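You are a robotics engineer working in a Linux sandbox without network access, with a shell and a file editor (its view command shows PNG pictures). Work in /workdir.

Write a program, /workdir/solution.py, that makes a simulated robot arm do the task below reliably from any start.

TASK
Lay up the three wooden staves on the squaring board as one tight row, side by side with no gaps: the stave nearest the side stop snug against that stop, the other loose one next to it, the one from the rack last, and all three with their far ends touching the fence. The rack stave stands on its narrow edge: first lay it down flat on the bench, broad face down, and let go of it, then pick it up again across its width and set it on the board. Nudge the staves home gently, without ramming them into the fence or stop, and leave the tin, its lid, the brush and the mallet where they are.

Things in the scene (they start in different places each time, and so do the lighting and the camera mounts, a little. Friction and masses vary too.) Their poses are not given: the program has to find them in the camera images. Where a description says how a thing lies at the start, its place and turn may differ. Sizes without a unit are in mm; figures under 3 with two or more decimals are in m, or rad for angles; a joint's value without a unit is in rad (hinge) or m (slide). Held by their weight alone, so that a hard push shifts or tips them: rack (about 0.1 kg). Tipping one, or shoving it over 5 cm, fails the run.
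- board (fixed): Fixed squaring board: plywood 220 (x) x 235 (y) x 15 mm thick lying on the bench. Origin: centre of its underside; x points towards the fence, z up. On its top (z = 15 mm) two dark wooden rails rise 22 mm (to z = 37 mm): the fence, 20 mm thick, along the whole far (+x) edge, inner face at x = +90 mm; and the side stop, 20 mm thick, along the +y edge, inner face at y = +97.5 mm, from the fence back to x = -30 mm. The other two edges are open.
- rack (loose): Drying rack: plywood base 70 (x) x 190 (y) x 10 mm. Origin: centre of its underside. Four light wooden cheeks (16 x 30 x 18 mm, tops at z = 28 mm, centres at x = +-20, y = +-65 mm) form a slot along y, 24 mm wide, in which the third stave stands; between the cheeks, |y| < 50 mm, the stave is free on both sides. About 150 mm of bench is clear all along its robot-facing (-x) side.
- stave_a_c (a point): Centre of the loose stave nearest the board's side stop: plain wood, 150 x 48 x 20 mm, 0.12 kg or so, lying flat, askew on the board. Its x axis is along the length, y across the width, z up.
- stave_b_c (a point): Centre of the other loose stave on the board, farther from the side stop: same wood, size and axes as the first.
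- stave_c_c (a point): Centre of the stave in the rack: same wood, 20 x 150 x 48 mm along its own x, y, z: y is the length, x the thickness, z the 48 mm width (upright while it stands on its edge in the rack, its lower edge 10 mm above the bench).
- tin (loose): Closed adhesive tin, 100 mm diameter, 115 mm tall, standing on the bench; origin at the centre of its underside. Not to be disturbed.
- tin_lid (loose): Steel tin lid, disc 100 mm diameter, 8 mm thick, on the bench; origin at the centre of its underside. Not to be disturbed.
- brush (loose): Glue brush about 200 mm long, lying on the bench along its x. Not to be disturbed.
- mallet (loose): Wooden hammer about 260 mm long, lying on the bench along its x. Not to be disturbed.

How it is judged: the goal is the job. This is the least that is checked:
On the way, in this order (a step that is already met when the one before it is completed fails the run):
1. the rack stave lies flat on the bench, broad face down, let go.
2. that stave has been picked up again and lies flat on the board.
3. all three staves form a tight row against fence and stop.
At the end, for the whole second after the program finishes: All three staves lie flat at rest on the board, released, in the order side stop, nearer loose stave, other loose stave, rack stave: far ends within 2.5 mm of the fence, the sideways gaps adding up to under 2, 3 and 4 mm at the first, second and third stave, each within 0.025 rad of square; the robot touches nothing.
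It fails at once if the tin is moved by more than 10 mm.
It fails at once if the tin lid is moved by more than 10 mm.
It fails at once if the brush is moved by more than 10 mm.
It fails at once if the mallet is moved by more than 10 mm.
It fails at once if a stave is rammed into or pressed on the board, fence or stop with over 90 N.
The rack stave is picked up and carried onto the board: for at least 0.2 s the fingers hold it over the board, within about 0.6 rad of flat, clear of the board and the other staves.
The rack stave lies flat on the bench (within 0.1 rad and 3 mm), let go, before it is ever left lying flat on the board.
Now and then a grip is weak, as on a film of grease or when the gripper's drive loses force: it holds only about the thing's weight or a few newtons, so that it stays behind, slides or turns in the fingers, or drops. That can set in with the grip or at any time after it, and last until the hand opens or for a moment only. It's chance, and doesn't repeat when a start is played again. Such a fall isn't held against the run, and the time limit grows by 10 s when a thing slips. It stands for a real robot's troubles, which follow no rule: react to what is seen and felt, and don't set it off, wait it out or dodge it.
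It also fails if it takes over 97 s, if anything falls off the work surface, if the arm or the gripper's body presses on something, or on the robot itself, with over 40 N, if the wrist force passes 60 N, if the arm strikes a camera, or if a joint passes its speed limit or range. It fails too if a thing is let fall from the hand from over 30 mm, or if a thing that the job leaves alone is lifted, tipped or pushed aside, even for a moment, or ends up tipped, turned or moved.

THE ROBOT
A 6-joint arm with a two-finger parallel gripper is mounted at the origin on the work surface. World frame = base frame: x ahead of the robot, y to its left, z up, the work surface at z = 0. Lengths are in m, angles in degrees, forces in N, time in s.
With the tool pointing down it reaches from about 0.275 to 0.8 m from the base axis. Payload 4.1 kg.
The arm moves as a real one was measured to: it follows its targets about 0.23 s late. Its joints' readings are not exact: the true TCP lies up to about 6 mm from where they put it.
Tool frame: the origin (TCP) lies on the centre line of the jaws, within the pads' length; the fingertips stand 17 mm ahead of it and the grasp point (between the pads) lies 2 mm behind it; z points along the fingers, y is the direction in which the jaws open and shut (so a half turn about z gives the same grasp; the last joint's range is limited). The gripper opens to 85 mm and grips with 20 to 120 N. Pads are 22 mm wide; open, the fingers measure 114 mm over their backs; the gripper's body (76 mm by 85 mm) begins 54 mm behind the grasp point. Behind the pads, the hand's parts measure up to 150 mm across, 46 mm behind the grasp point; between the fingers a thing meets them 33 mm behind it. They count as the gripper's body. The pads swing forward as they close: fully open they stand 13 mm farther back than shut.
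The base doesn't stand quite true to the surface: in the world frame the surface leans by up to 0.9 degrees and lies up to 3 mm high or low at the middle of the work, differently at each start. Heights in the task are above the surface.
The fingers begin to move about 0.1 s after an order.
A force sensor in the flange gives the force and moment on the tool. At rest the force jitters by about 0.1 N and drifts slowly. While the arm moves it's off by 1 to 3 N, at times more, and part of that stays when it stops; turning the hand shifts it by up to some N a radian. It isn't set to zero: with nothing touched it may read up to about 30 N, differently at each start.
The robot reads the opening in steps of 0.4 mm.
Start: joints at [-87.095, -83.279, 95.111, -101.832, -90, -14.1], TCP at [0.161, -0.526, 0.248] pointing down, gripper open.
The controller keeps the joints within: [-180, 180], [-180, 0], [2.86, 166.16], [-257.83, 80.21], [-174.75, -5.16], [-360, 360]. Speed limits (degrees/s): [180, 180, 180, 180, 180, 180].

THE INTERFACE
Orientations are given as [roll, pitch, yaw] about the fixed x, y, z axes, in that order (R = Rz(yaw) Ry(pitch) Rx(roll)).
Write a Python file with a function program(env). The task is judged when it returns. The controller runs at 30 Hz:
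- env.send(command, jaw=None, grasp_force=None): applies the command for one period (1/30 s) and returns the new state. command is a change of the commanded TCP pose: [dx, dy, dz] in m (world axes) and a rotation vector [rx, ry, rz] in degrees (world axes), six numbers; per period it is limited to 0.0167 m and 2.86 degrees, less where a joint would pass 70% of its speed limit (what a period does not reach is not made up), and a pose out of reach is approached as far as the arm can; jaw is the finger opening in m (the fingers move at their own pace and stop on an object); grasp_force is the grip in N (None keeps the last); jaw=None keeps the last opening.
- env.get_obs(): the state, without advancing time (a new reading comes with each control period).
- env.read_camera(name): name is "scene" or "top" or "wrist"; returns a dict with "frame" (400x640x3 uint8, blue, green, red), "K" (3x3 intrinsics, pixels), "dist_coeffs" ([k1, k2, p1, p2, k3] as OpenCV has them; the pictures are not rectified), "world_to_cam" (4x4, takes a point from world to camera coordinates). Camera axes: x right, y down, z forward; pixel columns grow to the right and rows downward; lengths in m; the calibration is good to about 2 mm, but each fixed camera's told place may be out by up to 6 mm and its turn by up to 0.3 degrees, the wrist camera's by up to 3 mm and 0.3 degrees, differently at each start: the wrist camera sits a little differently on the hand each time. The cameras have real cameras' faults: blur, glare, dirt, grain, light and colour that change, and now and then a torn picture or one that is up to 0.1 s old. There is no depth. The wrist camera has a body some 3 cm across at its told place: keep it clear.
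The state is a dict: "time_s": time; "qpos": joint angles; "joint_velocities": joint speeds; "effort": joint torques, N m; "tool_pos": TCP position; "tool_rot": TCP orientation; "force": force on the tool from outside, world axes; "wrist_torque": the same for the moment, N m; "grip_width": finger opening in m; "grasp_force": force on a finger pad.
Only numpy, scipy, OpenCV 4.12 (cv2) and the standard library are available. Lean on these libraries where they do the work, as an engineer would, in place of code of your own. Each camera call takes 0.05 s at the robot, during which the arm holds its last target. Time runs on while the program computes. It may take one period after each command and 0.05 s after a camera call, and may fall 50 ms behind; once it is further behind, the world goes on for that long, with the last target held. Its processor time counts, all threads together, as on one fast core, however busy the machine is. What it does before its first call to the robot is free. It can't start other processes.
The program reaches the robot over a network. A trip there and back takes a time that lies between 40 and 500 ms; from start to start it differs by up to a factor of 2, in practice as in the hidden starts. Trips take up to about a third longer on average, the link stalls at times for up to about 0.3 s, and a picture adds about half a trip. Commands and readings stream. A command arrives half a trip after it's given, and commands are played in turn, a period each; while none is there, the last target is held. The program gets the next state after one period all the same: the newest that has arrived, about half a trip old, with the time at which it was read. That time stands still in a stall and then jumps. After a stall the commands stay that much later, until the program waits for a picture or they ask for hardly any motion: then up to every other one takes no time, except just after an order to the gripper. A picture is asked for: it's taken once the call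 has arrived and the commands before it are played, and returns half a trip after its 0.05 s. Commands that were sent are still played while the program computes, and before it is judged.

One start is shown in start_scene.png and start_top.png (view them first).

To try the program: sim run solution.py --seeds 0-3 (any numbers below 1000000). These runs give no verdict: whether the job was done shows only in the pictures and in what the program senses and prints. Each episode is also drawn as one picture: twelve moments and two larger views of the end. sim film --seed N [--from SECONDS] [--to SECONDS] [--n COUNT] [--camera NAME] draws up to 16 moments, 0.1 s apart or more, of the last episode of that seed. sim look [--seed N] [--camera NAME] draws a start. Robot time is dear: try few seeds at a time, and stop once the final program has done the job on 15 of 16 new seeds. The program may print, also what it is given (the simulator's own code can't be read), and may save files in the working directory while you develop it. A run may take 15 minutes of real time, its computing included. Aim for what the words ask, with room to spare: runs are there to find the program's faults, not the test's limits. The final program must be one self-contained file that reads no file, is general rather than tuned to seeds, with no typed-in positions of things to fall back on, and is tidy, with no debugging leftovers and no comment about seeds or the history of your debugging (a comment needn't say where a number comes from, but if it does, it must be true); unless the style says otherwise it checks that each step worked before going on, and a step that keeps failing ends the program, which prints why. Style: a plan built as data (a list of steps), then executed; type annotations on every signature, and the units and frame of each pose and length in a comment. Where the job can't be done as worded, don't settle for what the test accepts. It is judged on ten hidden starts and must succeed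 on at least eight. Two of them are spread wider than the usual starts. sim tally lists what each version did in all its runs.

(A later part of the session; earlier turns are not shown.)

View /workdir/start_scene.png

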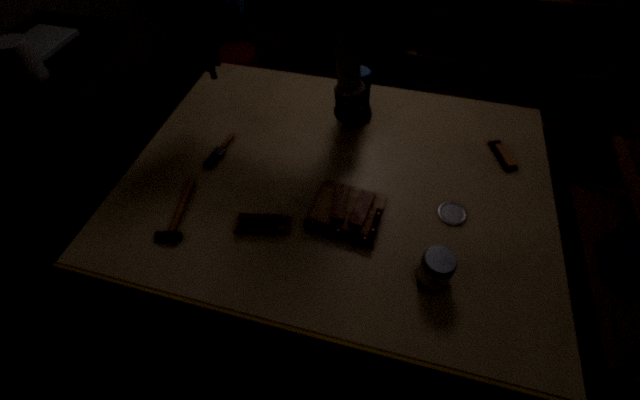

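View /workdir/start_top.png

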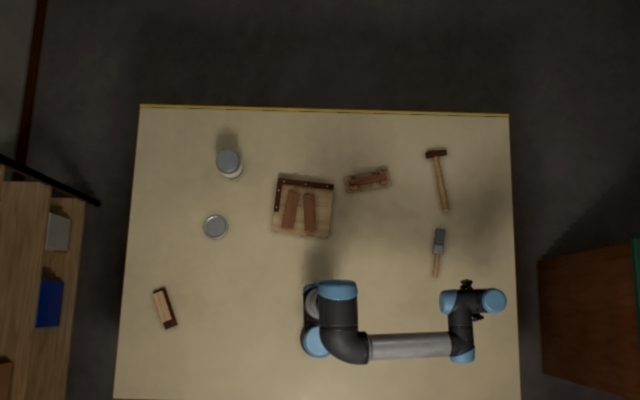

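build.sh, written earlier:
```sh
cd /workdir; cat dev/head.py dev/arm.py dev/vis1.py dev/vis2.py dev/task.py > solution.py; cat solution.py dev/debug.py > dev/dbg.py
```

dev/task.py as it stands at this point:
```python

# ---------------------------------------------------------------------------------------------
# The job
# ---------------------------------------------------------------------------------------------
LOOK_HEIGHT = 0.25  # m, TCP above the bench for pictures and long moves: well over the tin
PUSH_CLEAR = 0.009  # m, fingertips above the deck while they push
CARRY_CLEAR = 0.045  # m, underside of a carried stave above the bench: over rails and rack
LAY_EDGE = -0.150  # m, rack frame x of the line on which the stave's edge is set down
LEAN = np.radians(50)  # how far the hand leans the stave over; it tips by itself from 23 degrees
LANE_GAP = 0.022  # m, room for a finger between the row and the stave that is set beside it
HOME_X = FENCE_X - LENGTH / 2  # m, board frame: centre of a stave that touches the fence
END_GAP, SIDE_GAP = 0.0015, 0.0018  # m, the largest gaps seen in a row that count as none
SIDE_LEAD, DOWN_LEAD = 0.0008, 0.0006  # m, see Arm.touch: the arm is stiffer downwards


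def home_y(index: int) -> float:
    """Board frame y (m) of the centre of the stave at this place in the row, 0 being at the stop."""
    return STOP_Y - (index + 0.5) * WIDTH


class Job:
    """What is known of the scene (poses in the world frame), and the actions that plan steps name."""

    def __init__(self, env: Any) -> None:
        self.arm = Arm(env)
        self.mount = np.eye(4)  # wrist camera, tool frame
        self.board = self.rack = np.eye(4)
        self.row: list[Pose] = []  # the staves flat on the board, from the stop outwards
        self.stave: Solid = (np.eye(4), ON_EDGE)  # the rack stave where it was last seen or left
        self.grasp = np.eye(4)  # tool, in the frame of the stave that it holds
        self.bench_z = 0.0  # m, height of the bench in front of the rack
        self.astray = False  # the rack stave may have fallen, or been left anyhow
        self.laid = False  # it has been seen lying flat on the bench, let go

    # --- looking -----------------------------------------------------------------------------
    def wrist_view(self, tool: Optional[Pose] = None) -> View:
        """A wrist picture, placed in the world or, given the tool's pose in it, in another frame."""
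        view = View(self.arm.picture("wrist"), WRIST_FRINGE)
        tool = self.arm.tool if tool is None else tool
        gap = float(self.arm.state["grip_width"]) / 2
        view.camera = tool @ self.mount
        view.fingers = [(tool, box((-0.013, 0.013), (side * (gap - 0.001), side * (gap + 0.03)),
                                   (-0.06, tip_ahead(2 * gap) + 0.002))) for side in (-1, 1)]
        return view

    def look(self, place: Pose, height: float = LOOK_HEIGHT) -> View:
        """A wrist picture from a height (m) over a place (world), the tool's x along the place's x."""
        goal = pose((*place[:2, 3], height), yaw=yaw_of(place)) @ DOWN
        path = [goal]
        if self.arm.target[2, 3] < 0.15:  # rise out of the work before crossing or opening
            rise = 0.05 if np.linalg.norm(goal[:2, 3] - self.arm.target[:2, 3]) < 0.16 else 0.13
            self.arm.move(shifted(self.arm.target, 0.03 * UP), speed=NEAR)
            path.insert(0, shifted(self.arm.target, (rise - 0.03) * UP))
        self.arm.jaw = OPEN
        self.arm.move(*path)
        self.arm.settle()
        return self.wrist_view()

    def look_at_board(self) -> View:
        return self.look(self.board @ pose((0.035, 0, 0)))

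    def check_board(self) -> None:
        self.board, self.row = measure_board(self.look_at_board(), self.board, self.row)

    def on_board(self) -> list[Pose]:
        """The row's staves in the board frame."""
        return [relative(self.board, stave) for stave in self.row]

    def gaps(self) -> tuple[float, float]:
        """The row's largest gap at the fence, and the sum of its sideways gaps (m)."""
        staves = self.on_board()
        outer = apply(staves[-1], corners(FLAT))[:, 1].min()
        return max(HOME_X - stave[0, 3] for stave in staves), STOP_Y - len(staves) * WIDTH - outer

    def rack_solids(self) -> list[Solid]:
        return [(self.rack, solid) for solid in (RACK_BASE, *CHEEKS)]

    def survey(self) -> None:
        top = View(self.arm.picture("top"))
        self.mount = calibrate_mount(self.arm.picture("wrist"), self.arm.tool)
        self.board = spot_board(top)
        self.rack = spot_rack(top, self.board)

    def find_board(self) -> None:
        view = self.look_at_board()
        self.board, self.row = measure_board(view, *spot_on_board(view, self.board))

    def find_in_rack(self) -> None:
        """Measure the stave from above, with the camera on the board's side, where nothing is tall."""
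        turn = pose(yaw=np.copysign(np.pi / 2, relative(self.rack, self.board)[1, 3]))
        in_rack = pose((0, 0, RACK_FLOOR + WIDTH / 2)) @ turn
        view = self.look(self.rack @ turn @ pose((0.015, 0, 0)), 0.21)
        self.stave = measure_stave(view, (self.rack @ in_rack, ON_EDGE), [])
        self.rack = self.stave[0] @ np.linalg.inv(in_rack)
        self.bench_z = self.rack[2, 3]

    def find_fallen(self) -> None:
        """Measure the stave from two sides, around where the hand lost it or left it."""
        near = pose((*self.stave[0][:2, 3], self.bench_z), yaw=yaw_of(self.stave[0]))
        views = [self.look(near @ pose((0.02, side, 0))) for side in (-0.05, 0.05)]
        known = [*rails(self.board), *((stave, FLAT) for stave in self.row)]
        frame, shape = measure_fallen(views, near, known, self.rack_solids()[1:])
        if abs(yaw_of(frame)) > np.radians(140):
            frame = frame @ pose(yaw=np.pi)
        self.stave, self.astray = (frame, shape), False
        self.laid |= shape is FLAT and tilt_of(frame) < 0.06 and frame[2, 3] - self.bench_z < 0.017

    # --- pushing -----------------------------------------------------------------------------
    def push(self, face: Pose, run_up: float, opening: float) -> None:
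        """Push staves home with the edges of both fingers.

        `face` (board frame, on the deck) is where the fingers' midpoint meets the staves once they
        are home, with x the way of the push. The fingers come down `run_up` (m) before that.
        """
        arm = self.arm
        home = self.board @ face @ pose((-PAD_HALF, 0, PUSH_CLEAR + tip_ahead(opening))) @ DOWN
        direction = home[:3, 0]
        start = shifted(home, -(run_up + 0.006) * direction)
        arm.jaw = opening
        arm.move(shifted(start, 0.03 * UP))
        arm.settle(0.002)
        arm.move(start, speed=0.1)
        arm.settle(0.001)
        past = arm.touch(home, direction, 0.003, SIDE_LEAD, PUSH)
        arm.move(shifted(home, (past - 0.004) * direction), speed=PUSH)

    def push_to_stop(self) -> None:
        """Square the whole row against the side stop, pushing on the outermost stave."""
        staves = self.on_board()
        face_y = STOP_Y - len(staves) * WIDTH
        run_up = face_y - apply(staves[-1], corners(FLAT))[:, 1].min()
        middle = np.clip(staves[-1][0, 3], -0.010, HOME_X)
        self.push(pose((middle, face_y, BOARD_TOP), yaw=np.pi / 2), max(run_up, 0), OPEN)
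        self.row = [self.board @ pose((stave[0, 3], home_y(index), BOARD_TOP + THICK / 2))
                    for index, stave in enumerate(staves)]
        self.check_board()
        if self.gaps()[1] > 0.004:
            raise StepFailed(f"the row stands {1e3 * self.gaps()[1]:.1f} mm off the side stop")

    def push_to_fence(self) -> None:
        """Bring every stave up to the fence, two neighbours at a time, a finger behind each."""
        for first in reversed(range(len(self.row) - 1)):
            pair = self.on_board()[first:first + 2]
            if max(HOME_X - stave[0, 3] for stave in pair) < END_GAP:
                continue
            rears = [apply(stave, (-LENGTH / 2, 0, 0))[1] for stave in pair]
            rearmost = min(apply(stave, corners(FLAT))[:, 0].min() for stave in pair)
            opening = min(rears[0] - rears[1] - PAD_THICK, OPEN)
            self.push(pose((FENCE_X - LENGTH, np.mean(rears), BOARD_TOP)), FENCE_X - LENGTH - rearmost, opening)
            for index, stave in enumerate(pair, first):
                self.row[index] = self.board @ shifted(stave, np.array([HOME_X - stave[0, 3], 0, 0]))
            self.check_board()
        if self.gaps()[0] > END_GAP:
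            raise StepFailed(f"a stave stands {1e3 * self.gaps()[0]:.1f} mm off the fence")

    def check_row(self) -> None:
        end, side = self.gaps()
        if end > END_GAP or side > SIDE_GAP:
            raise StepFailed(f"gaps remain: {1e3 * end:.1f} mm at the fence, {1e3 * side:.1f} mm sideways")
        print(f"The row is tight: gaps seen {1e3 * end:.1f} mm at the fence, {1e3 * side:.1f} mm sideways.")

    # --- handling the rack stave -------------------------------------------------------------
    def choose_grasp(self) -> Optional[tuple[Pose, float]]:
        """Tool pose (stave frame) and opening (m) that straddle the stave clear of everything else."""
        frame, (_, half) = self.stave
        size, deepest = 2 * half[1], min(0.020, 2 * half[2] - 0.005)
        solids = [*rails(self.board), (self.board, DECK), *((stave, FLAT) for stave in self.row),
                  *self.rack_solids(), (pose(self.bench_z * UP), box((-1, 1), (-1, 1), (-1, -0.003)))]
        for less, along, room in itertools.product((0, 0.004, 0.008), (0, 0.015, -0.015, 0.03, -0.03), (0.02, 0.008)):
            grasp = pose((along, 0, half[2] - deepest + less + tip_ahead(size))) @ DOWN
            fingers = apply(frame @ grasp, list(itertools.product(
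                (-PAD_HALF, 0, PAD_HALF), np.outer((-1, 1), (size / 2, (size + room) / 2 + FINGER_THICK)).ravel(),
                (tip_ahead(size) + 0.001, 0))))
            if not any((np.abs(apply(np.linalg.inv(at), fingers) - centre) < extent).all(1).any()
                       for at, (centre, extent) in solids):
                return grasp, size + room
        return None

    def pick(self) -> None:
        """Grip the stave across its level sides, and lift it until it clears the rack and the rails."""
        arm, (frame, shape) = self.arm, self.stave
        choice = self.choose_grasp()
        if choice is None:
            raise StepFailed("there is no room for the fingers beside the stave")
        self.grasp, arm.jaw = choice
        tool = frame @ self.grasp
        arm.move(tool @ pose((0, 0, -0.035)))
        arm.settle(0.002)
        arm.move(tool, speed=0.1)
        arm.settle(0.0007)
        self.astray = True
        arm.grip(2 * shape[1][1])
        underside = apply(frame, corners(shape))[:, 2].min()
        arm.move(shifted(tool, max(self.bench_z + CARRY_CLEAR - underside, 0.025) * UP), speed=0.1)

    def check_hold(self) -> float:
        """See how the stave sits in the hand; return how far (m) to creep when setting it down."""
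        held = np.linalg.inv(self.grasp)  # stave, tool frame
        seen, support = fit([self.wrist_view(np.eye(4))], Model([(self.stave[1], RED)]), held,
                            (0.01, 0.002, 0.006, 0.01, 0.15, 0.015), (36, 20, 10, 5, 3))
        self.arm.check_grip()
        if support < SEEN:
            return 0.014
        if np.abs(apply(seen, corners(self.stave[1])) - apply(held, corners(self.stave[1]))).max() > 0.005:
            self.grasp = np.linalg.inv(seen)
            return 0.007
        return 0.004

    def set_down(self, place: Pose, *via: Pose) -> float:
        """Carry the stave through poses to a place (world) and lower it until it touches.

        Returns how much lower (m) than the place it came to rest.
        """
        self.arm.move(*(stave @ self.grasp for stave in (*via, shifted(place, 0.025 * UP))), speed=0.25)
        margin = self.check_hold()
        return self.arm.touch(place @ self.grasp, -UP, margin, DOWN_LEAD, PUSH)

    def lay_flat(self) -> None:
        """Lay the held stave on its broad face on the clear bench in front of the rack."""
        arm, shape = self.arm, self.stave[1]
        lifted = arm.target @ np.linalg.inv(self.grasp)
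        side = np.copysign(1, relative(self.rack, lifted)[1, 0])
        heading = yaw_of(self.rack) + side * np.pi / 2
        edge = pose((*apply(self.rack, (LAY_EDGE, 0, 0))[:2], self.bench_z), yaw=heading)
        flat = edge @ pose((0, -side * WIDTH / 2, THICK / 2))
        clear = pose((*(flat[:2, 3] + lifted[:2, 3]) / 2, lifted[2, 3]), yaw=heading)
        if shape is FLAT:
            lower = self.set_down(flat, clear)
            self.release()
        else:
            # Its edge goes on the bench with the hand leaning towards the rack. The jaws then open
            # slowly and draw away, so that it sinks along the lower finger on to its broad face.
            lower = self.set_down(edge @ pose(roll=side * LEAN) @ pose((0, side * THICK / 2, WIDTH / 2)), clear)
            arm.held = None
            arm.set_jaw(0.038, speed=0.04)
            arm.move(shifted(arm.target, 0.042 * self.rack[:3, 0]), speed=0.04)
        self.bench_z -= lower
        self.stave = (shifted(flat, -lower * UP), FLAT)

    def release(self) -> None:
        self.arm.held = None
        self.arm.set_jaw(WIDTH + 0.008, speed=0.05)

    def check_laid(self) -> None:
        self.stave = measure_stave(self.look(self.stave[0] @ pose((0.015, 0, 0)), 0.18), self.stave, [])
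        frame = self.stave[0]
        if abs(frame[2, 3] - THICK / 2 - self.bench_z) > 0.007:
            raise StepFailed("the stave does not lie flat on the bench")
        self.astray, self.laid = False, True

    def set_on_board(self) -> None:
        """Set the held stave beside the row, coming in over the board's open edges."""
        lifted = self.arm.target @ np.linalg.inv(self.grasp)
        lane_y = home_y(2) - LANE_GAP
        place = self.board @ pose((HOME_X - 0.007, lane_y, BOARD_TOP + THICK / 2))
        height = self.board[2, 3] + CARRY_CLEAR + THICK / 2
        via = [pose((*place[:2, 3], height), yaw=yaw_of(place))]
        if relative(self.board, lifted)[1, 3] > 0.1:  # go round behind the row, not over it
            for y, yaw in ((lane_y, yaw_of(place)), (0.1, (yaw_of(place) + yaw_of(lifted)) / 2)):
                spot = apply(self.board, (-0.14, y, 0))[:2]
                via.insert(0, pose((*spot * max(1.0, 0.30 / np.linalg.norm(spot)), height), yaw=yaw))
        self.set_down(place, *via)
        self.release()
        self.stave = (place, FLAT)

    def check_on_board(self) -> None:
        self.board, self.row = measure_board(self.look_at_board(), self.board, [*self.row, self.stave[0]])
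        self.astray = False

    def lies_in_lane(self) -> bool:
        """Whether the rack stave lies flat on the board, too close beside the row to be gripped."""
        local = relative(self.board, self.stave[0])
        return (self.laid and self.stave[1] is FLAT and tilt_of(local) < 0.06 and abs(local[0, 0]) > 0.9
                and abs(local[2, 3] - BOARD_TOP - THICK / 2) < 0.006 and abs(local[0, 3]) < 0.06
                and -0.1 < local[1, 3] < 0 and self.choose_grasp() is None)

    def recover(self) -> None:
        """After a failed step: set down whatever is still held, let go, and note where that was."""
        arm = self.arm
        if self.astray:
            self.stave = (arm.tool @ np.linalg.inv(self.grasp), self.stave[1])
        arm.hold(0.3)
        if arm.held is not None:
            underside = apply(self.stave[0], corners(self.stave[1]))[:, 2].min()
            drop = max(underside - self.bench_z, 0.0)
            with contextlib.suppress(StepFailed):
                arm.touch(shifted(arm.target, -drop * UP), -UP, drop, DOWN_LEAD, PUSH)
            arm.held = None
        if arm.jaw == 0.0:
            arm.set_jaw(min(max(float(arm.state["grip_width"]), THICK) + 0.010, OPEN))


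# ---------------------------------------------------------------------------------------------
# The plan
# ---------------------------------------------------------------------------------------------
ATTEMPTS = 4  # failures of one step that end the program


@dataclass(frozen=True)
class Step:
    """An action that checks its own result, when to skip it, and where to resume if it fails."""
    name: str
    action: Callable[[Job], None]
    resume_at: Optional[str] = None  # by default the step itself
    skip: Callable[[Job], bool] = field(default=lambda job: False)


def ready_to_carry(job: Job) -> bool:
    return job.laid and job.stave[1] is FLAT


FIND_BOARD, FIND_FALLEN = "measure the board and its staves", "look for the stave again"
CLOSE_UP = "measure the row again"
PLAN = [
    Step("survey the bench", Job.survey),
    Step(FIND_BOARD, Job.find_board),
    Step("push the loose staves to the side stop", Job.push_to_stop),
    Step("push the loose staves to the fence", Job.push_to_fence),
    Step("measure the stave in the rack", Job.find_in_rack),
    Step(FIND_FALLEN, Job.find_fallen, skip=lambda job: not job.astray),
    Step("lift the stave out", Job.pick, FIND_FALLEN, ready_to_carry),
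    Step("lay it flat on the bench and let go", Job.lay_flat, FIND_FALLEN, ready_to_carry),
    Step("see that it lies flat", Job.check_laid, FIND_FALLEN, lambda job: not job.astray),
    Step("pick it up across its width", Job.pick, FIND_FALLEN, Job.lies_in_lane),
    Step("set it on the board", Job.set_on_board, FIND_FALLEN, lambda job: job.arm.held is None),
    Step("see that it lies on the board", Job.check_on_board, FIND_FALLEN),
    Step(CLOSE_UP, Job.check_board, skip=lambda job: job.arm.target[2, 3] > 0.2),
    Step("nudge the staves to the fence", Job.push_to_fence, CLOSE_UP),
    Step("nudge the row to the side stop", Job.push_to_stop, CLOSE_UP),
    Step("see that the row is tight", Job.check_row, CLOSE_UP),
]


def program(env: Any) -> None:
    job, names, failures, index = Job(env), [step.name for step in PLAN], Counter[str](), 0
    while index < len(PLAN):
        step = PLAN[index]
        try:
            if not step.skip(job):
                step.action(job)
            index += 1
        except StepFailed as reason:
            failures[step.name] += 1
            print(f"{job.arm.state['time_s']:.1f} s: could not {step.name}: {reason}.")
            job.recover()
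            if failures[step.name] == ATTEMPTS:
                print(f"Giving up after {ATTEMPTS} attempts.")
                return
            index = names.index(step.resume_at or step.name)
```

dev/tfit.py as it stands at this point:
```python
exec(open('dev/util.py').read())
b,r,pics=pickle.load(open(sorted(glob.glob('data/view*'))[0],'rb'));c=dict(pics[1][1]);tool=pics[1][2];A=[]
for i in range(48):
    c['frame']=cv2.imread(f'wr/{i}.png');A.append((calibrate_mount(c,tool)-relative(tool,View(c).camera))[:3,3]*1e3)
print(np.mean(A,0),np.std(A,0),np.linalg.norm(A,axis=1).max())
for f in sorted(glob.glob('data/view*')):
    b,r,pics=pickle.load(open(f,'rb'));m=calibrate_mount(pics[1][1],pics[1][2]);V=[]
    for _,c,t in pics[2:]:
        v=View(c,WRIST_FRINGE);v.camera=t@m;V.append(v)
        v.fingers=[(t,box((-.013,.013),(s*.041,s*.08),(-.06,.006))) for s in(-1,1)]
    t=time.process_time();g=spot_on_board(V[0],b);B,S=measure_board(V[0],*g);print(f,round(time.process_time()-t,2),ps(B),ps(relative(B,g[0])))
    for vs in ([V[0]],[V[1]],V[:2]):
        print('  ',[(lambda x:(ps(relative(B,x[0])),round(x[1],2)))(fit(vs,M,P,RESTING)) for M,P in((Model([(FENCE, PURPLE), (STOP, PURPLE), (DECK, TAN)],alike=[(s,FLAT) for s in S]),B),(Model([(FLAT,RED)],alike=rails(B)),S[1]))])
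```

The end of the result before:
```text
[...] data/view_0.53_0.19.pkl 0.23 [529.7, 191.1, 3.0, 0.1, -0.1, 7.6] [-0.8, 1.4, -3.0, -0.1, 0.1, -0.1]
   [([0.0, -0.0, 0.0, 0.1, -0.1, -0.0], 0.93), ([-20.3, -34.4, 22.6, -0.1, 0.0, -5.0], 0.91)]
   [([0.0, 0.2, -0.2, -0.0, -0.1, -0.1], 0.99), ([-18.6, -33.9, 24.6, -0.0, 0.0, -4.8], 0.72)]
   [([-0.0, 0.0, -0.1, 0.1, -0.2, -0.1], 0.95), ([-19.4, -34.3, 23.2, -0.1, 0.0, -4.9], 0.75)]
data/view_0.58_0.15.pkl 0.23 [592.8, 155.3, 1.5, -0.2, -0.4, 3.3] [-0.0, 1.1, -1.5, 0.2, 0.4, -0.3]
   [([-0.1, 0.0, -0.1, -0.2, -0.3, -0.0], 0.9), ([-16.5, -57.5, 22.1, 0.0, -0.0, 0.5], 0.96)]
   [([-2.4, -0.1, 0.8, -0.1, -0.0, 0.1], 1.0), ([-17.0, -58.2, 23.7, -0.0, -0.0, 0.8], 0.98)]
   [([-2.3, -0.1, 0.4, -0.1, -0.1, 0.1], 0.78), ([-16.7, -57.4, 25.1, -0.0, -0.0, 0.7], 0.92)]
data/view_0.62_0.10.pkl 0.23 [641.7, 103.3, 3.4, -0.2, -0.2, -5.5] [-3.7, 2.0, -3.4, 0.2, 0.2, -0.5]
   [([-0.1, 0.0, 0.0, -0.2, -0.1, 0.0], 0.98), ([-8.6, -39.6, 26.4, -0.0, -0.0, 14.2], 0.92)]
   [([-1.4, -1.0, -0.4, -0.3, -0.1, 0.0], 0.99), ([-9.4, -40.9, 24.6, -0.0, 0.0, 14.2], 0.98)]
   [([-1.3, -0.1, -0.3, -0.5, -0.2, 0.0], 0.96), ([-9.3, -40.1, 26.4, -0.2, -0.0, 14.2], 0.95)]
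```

```bash
cd /workdir; sed -i 's/arm.touch(home, direction, 0.003,/arm.touch(home, direction, 0.004,/' dev/task.py; sh dev/build.sh; sim run dev/dbg.py --seeds 0-1
```

```text
seed 0: ran (73.71 s, 1.62 s of it while the program computed)
  peaks (forces smoothed over 0.04 s; joint_speed as a share of its limit): {'wrist_N': 27.12, 'joint_speed': 0.56}
  printed:
    0.4 survey the bench [1.0] 
    3.6 measure the board and its  [0.83, 0.83, 1.0] [578.0, 240.4, 7.7, 0.1, -0.4, -11.8] [[-8.4, 56.2, 5.6], [-21.1, -36.4, 6.8]]
        touch -0.9 (margin 4) 4.3s
    14.0 push the loose staves to t [0.84, 0.97, 1.0] [33.7  0.2] z7.3 [[-8.3, 75.2, 0.7], [-18.7, 25.4, -0.1]]
        touch -0.1 (margin 4) 4.0s
    22.5 push the loose staves to t [0.86, 0.94, 1.0] [1.3 0.4] z7.3 [[13.7, 74.9, 0.3], [14.2, 25.5, -0.3]]
    25.1 measure the stave in the r [1.0] [571.0, -96.4, 31.3, -0.0, 0.0, 91.8] edge bench -2.7
    28.7 lift the stave out [] 
    29.0 lay it flat on the bench a [] 
    29.0 s: could not lay it flat on the bench and let go: the stave slipped out of the fingers.
    33.1 look for the stave again [0.62, 0.62, 0.48, 0.61, 0.87] [571.9, -97.2, 38.0, -0.3, 1.0, 92.3] edge bench -2.7
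    36.8 lift the stave out [] 
        inhand [-1.6, -0.0, -1.4, 0.0, 0.2, 0.0]
        touch -5.4 (margin 4) 1.1s
    41.5 lay it flat on the bench a [0.97] 
    43.7 see that it lies flat [0.99] [442.6, -101.8, 12.1, -0.0, 0.0, 91.1] flat bench 2.7
    47.2 pick it up across its widt [] 
        inhand [1.9, 0.1, 0.8, 0.0, -0.5, -0.1]
        touch 0.9 (margin 4) 4.0s
    53.7 set it on the board [0.98] 
    55.7 see that it lies on the bo [0.83, 1.0, 1.0, 0.98] [ 4.9 21.7] z7.4 [[13.6, 74.8, 0.2], [14.2, 25.5, -0.2], [10.1, -43.8, 0.3]]
        touch -0.3 (margin 4) 2.9s
    63.2 nudge the staves to the fe [0.87, 0.89, 1.0, 0.96] [ 1.5 21.6] z7.3 [[13.5, 74.7, 0.1], [14.2, 25.5, -0.2], [14.1, -43.8, 0.2]]
        touch -0.7 (margin 4) 3.2s
    72.2 nudge the row to the side  [0.85, 1.0, 1.0, 1.0] [1.3 0. ] z7.4 [[13.7, 74.4, -0.1], [14.2, 25.5, 0.1], [14.0, -22.4, -0.1]]
    The row is tight: gaps seen 1.3 mm at the fence, 0.0 mm sideways.
    72.2 see that the row is tight [] 
    /workdir/data/run_0.58_0.24.pkl
seed 1: ran (71.61 s, 1.17 s of it while the program computed)
  peaks (forces smoothed over 0.04 s; joint_speed as a share of its limit): {'wrist_N': 11.74, 'joint_speed': 0.59}
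  printed:
    0.3 survey the bench [1.0] 
    2.8 measure the board and its  [0.81, 0.84, 0.72] [575.8, -144.8, 3.2, -0.1, 0.2, 11.5] [[-21.9, 55.6, -2.5], [-22.6, -61.0, 7.5]]
        touch 0.8 (margin 4) 5.7s
    14.6 push the loose staves to t [0.82, 0.75, 0.84] [36.5 -0.8] z3.0 [[-21.5, 73.7, 0.2], [-20.8, 26.4, 0.1]]
        touch 0.4 (margin 4) 3.9s
    22.9 push the loose staves to t [0.81, 1.0, 1.0] [ 0.1 -0.5] z3.3 [[14.9, 73.5, 0.1], [14.9, 26.3, -0.3]]
    25.1 measure the stave in the r [0.85] [526.8, 280.8, 35.3, -0.0, 0.0, -82.3] edge bench 1.3
    28.5 lift the stave out [] 
        inhand [0.2, 0.3, -1.3, -0.0, -0.4, -0.0]
        touch -0.9 (margin 4) 3.1s
    35.3 lay it flat on the bench a [1.0] 
    37.4 see that it lies flat [0.99] [402.7, 265.0, 10.6, -0.0, 0.0, -82.4] flat bench 2.2
    41.1 pick it up across its widt [] 
        inhand [1.1, -0.0, 2.4, 0.0, -0.9, 0.1]
        touch 3.6 (margin 4) 5.4s
    50.3 set it on the board [0.94] 
    52.3 see that it lies on the bo [0.82, 1.0, 1.0, 0.83] [ 7.1 23.2] z3.2 [[14.9, 73.4, -0.0], [14.9, 26.3, -0.3], [7.9, -45.4, 0.3]]
        touch 0.1 (margin 4) 3.1s
    60.0 nudge the staves to the fe [0.79, 1.0, 1.0, 0.94] [ 0.2 23.3] z3.2 [[14.8, 73.4, 0.0], [14.9, 26.3, -0.3], [14.8, -45.3, 0.4]]
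        touch 0.7 (margin 4) 4.1s
    70.1 nudge the row to the side  [0.81, 1.0, 1.0, 0.98] [ 0.3 -0.3] z3.2 [[14.9, 73.5, 0.0], [14.9, 25.5, -0.1], [14.7, -21.9, -0.2]]
    The row is tight: gaps seen 0.3 mm at the fence, -0.3 mm sideways.
    70.1 see that the row is tight [] 
    /workdir/data/run_0.58_-0.15.pkl
seed 0 drawn, picture: /workdir/pics/film_15_0.png
seed 1 drawn, picture: /workdir/pics/film_15_1.png
2 run
```

View /workdir/pics/film_15_0.png

```bash
cd /workdir; sim film --seed 1 --from 31 --to 35.5 --n 16 --camera wrist;  sim film --seed 1 --from 30 --to 36 --n 12 --camera scene; cat > dev/marks.py <<'E'
import pickle,sys,numpy as np
np.set_printoptions(precision=2,suppress=True,linewidth=200)
for f in sys.argv[1:]:
    L=pickle.load(open(f,'rb'));g=np.array(L['log']);print(f)
    for a,b,d,f0 in L['marks']:
        w=g[b-8:b+12];print(round(g[b,0],1),d,'F',((f0-w[:,7:10])@d).round(0),'\n     lead',((w[:,1:4]-w[:,4:7])@d*1e3).round(1)[:9],'peak',np.linalg.norm(g[a:b+30,7:10]-f0,axis=1).max().round(1))
E
python3 dev/marks.py data/run*; python3 -c "
import pickle,numpy as np
np.set_printoptions(precision=3,suppress=True,linewidth=200)
g=np.array(pickle.load(open('data/run_0.58_0.24.pkl','rb'))['log']);print(g[(g[:,0]>27)&(g[:,0]<29.5)][::2][:,[0,3,6,7,8,9,10,11]])"
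```

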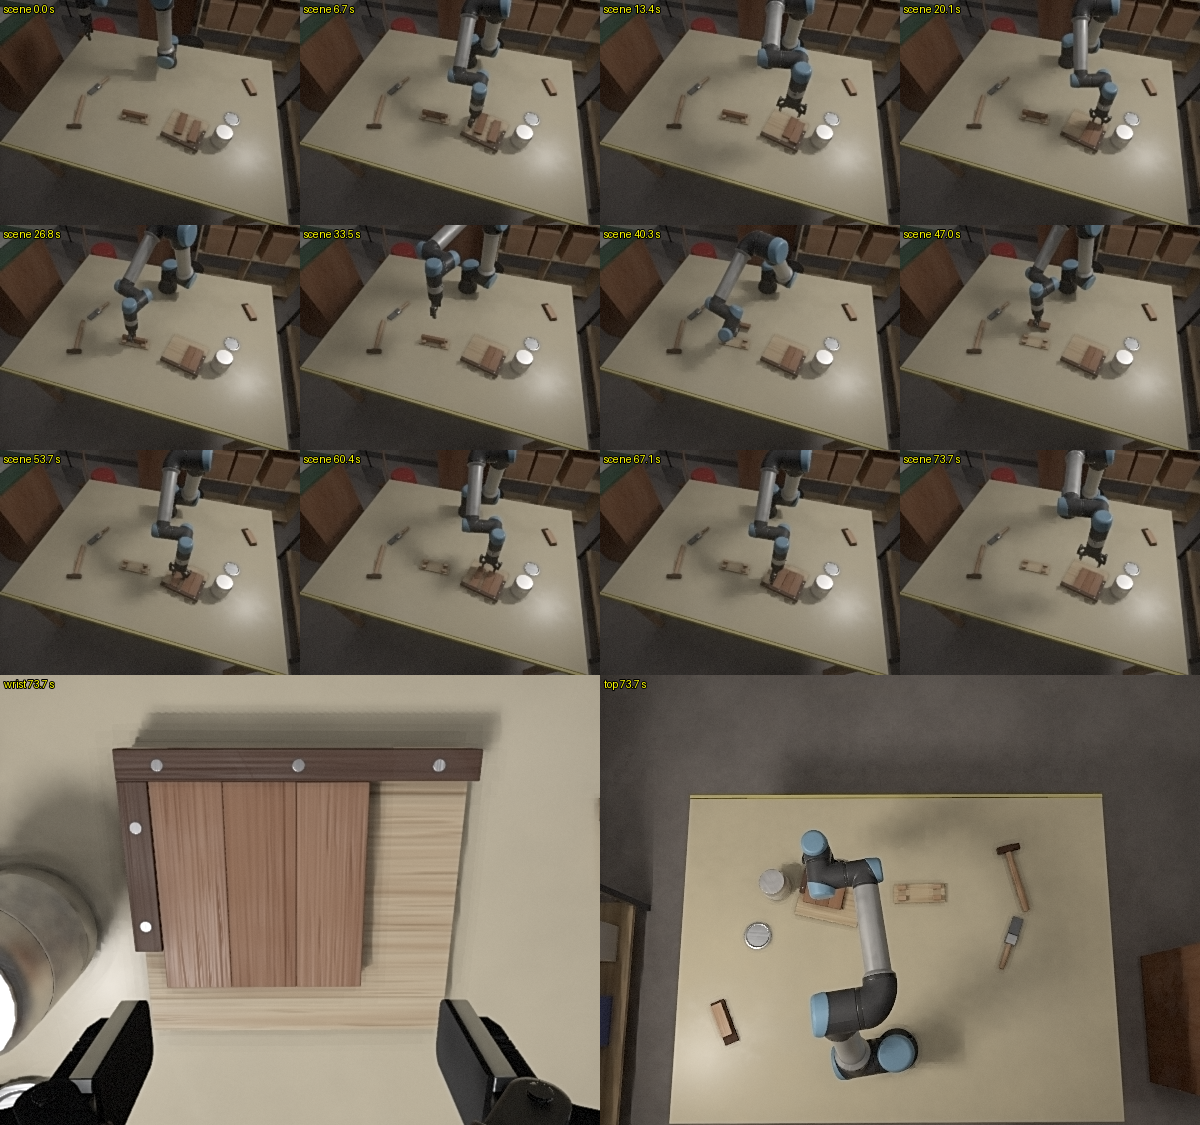

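```text
picture: /workdir/pics/part_0_1.png
picture: /workdir/pics/part_1_1.png
data/run_0.58_-0.15.pkl
11.3 [-0.2   0.98 -0.  ] F [ 5.  5.  5.  5.  6.  6.  6.  7.  6.  7.  7.  7.  7.  5.  4.  2. -0. -0.  0.  0.] 
     lead [ 0.8  0.8  0.8  0.8  0.8  0.8  0.8 -0.3 -0.7] peak 6.9
20.4 [ 0.98  0.2  -0.01] F [ 2.  2.  4.  4.  5.  6.  7.  8.  8.  9. 10. 10.  9.  8.  4.  0.  0.  1.  1.  1.] 
     lead [ 0.7  0.8  0.8  0.8  0.8  0.8  0.8 -0.3 -0.7] peak 12.5
33.2 [-0. -0. -1.] F [2. 2. 3. 3. 4. 4. 5. 6. 6. 7. 7. 8. 7. 5. 1. 0. 0. 1. 1. 1.] 
     lead [ 0.5  0.6  0.6  0.6  0.6  0.6  0.6 -0.3 -0.3] peak 7.9
50.0 [-0. -0. -1.] F [1. 1. 2. 3. 4. 5. 5. 6. 7. 7. 8. 8. 6. 3. 1. 1. 1. 1. 1. 1.] 
     lead [ 0.6  0.6  0.6  0.6  0.6  0.6  0.6 -0.3 -0.3] peak 8.1
57.5 [ 0.98  0.2  -0.01] F [ 1.  2.  3.  3.  4.  5.  6.  7.  7.  8.  9.  9.  9.  6.  4.  0. -0. -1. -0. -0.] 
     lead [ 0.7  0.8  0.8  0.8  0.8  0.8  0.8 -0.3 -0.7] peak 11.0
66.9 [-0.2   0.98 -0.  ] F [ 4.  4.  4.  5.  5.  5.  5.  5.  6.  6.  6.  6.  5.  4.  3. -0. -0. -0. -0. -0.] 
     lead [ 0.8  0.8  0.8  0.8  0.8  0.8  0.8 -0.3 -0.7] peak 6.2
data/run_0.58_0.24.pkl
10.8 [0.2  0.98 0.  ] F [ 6.  6.  6.  6.  7.  7.  7.  7.  7.  8.  8.  8.  7.  6.  3.  1.  0. -0.  0.  1.] 
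     lead [ 0.8  0.8  0.8  0.8  0.8  0.8  0.8 -0.3 -0.7] peak 10.0
19.9 [ 0.98 -0.2   0.01] F [ 3.  3.  4.  4.  5.  6.  6.  6.  7.  7.  7.  7.  6.  5.  4.  1. -0. -0. -0.  0.] 
     lead [ 0.8  0.8  0.8  0.8  0.8  0.8  0.8 -0.3 -0.7] peak 8.7
39.5 [-0. -0. -1.] F [18. 24. 28. 28. 28. 28. 28. 28. 28. 28. 28. 27. 24. 21.  1.  1.  1.  1.  1.  1.] 
     lead [ 1.7  1.5  1.4  1.4  1.4  1.4  1.4 -0.3 -0.3] peak 28.7
53.4 [-0. -0. -1.] F [2. 3. 3. 4. 4. 5. 5. 6. 6. 7. 8. 8. 5. 1. 1. 1. 1. 1. 1. 1.] 
     lead [ 0.6  0.6  0.5  0.6  0.6  0.6  0.6 -0.3 -0.3] peak 7.9
60.6 [ 0.98 -0.2   0.02] F [ 3.  4.  4.  5.  5.  6.  6.  7.  7.  8.  8.  8.  8.  5.  3.  0. -0. -0. -0. -1.] 
     lead [ 0.8  0.8  0.8  0.8  0.8  0.8  0.8 -0.3 -0.7] peak 9.8
69.0 [0.2  0.98 0.01] F [ 3.  3.  4.  4.  5.  5.  6.  6.  6.  6.  7.  7.  6.  5.  4.  1. -0. -1. -0. -0.] 
     lead [ 0.8  0.8  0.8  0.8  0.8  0.8  0.8 -0.3 -0.7] peak 7.5
[[ 27.142   0.053   0.053  -3.836 -15.075 -10.193   0.04    0.   ]
 [ 27.2     0.053   0.053  -3.937 -15.039  -9.986   0.04    0.   ]
 [ 27.275   0.053   0.053  -3.668 -14.864  -9.999   0.04    0.   ]
 [ 27.342   0.053   0.053  -3.651 -14.836 -10.014   0.033   0.   ]
 [ 27.408   0.053   0.053  -3.786 -15.026  -9.918   0.025   0.   ]
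 [ 27.475   0.053   0.053  -3.866 -14.727 -10.103   0.024   0.   ]
 [ 27.542   0.053   0.053  -3.592 -14.915 -10.108   0.024   0.   ]
 [ 27.608   0.053   0.053  -3.814 -14.935 -10.051   0.024   0.   ]
 [ 27.675   0.053   0.053  -3.716 -14.733 -10.101   0.024   0.   ]
 [ 27.725   0.053   0.053  -3.737 -14.831 -10.098   0.024   0.   ]
 [ 27.808   0.053   0.053  -3.53  -14.997 -10.413   0.02   25.309]
 [ 27.875   0.053   0.053  -3.78  -14.944  -8.749   0.02   25.511]
 [ 27.942   0.054   0.053  -3.717 -15.088  -8.794   0.02   25.511]
 [ 28.      0.058   0.053  -3.774 -14.9    -8.714   0.02   25.511]
 [ 28.075   0.064   0.053  -3.771 -14.918  -8.461   0.02   25.511]
 [ 28.133   0.073   0.053  -3.889 -14.838  -8.685   0.02   25.511]
 [ 28.183   0.081   0.053  -3.733 -14.952  -8.734   0.02   25.511]
 [ 28.267   0.087   0.053  -4.215 -14.725 -11.661   0.02   25.23 ]
 [ 28.342   0.091   0.054  -3.792 -14.555 -11.613   0.02   25.227]
 [ 28.408   0.091   0.057  -4.136 -15.358 -11.773   0.02   25.226]
 [ 28.417   0.09    0.058  -4.694 -14.976 -11.507   0.02   25.227]
 [ 28.417   0.088   0.058  -4.694 -14.976 -11.507   0.02   25.227]
 [ 28.417   0.087   0.058  -4.694 -14.976 -11.507   0.02   25.227]
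 [ 28.658   0.088   0.079  -3.597 -14.926 -10.491   0.02   17.838]
 [ 28.742   0.088   0.085  -4.509 -14.508 -10.73    0.02   13.239]
 [ 28.808   0.088   0.087  -4.008 -14.759 -11.011   0.02   11.672]
 [ 28.875   0.088   0.088  -4.477 -15.015 -10.956   0.02    8.218]
 [ 28.933   0.088   0.089  -3.937 -14.928 -10.265   0.018   0.   ]
 [ 28.992   0.087   0.089  -3.809 -15.053 -10.266   0.009   0.   ]
 [ 29.067   0.087   0.088  -3.264 -15.165 -10.157   0.      0.   ]
 [ 29.133   0.087   0.088  -1.958 -14.995  -9.985   0.      0.   ]
 [ 29.2     0.087   0.088  -2.321 -15.854 -10.168   0.      0.   ]
 [ 29.267   0.087   0.088  -2.607 -15.375  -9.927   0.      0.   ]
 [ 29.317   0.087   0.088  -4.388 -15.369  -9.083   0.      0.   ]
 [ 29.392   0.087   0.088  -5.474 -14.714 -10.076   0.      0.   ]
 [ 29.475   0.087   0.088  -4.064 -14.614 -10.383   0.      0.   ]]
```

View /workdir/pics/part_0_1.png

View /workdir/pics/part_1_1.png

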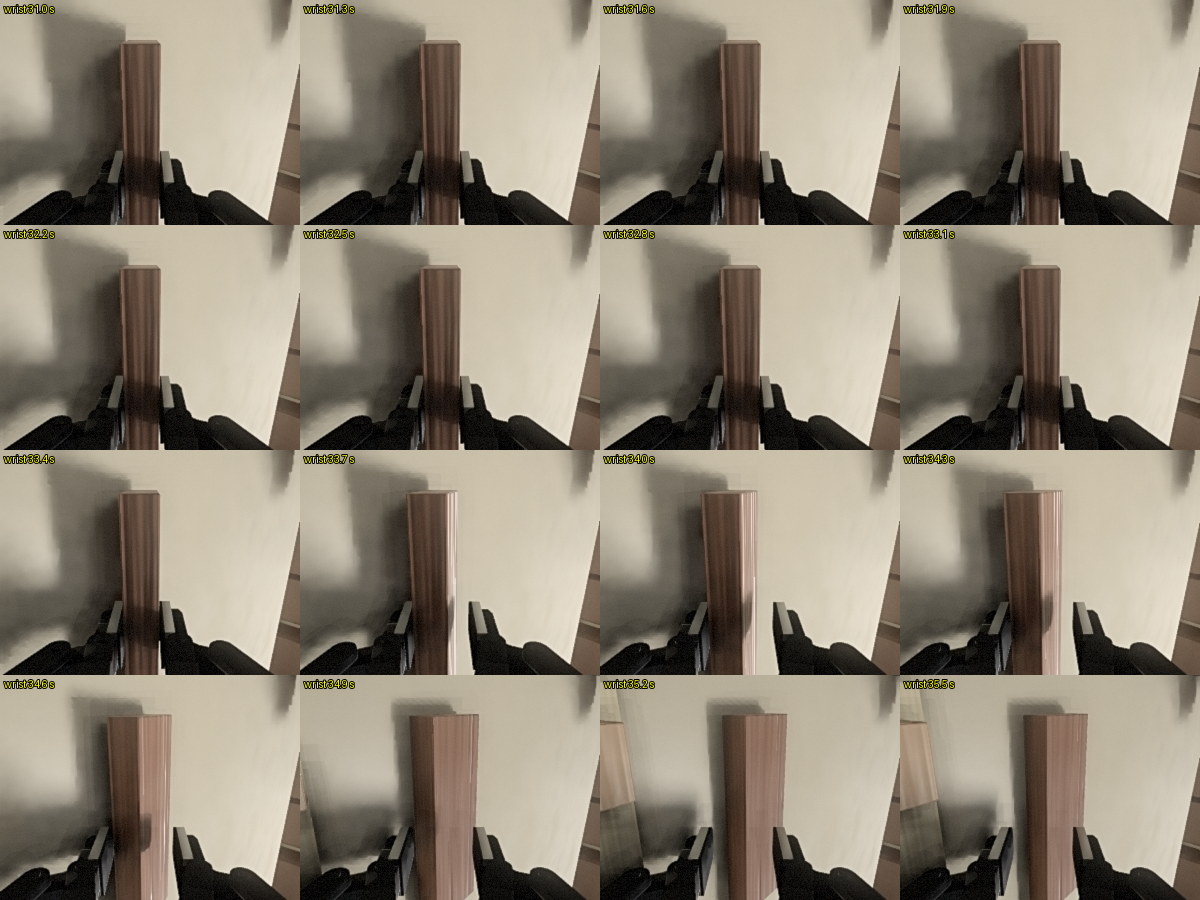

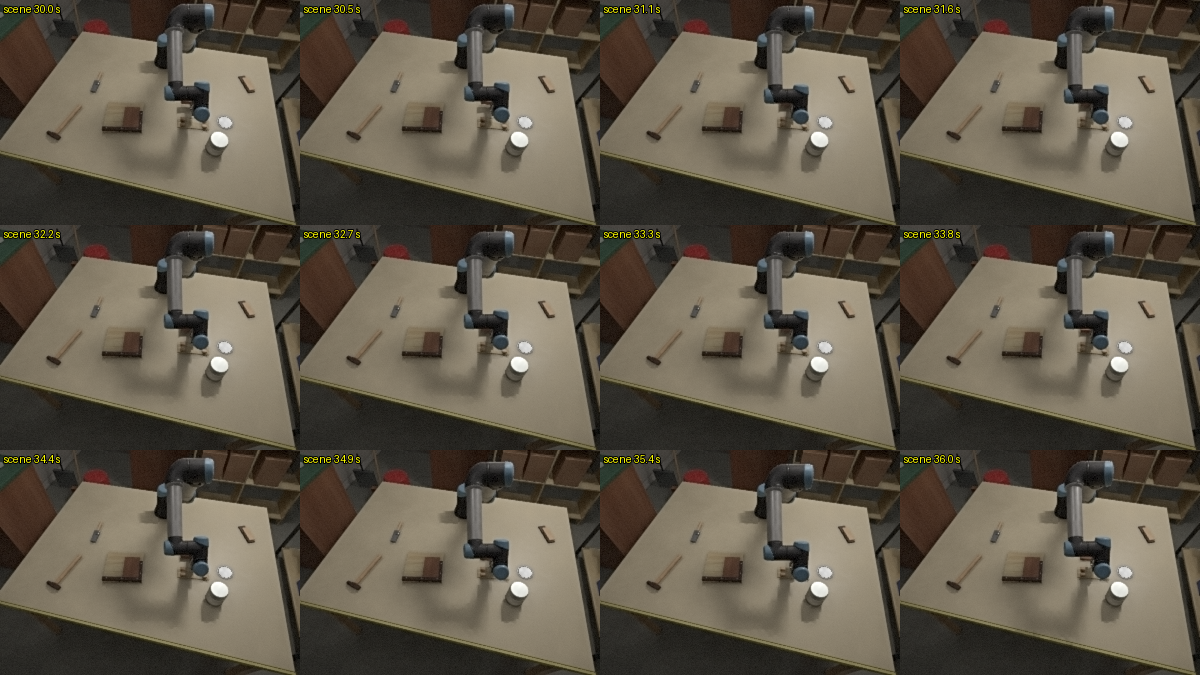

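```bash
cd /workdir; cat > dev/z.py <<'E'
exec(open('dev/util.py').read())
L=pickle.load(open('data/run_0.58_0.24.pkl','rb'));P=L['pics']
print([(i,round(p[3]['time_s'],1)) for i,p in enumerate(P)])
k=lambda i,s:cv2.resize(P[i][1]['frame'][s],(800,600),interpolation=cv2.INTER_CUBIC)
cv2.imwrite('m.png',np.vstack([np.hstack([k(5,np.s_[60:360,120:520]),k(8,np.s_[50:200,220:420])]),np.hstack([k(10,np.s_[50:260,180:460]),k(len(P)-1,np.s_[40:340,120:520])])]))
E
python3 dev/z.py
```

View /workdir/m.png

```text
[(0, 0.1), (1, 0.4), (2, 3.6), (3, 14.0), (4, 22.5), (5, 25.1), (6, 31.8), (7, 33.1), (8, 38.4), (9, 43.7), (10, 49.4), (11, 55.7), (12, 63.2), (13, 72.2)]
```

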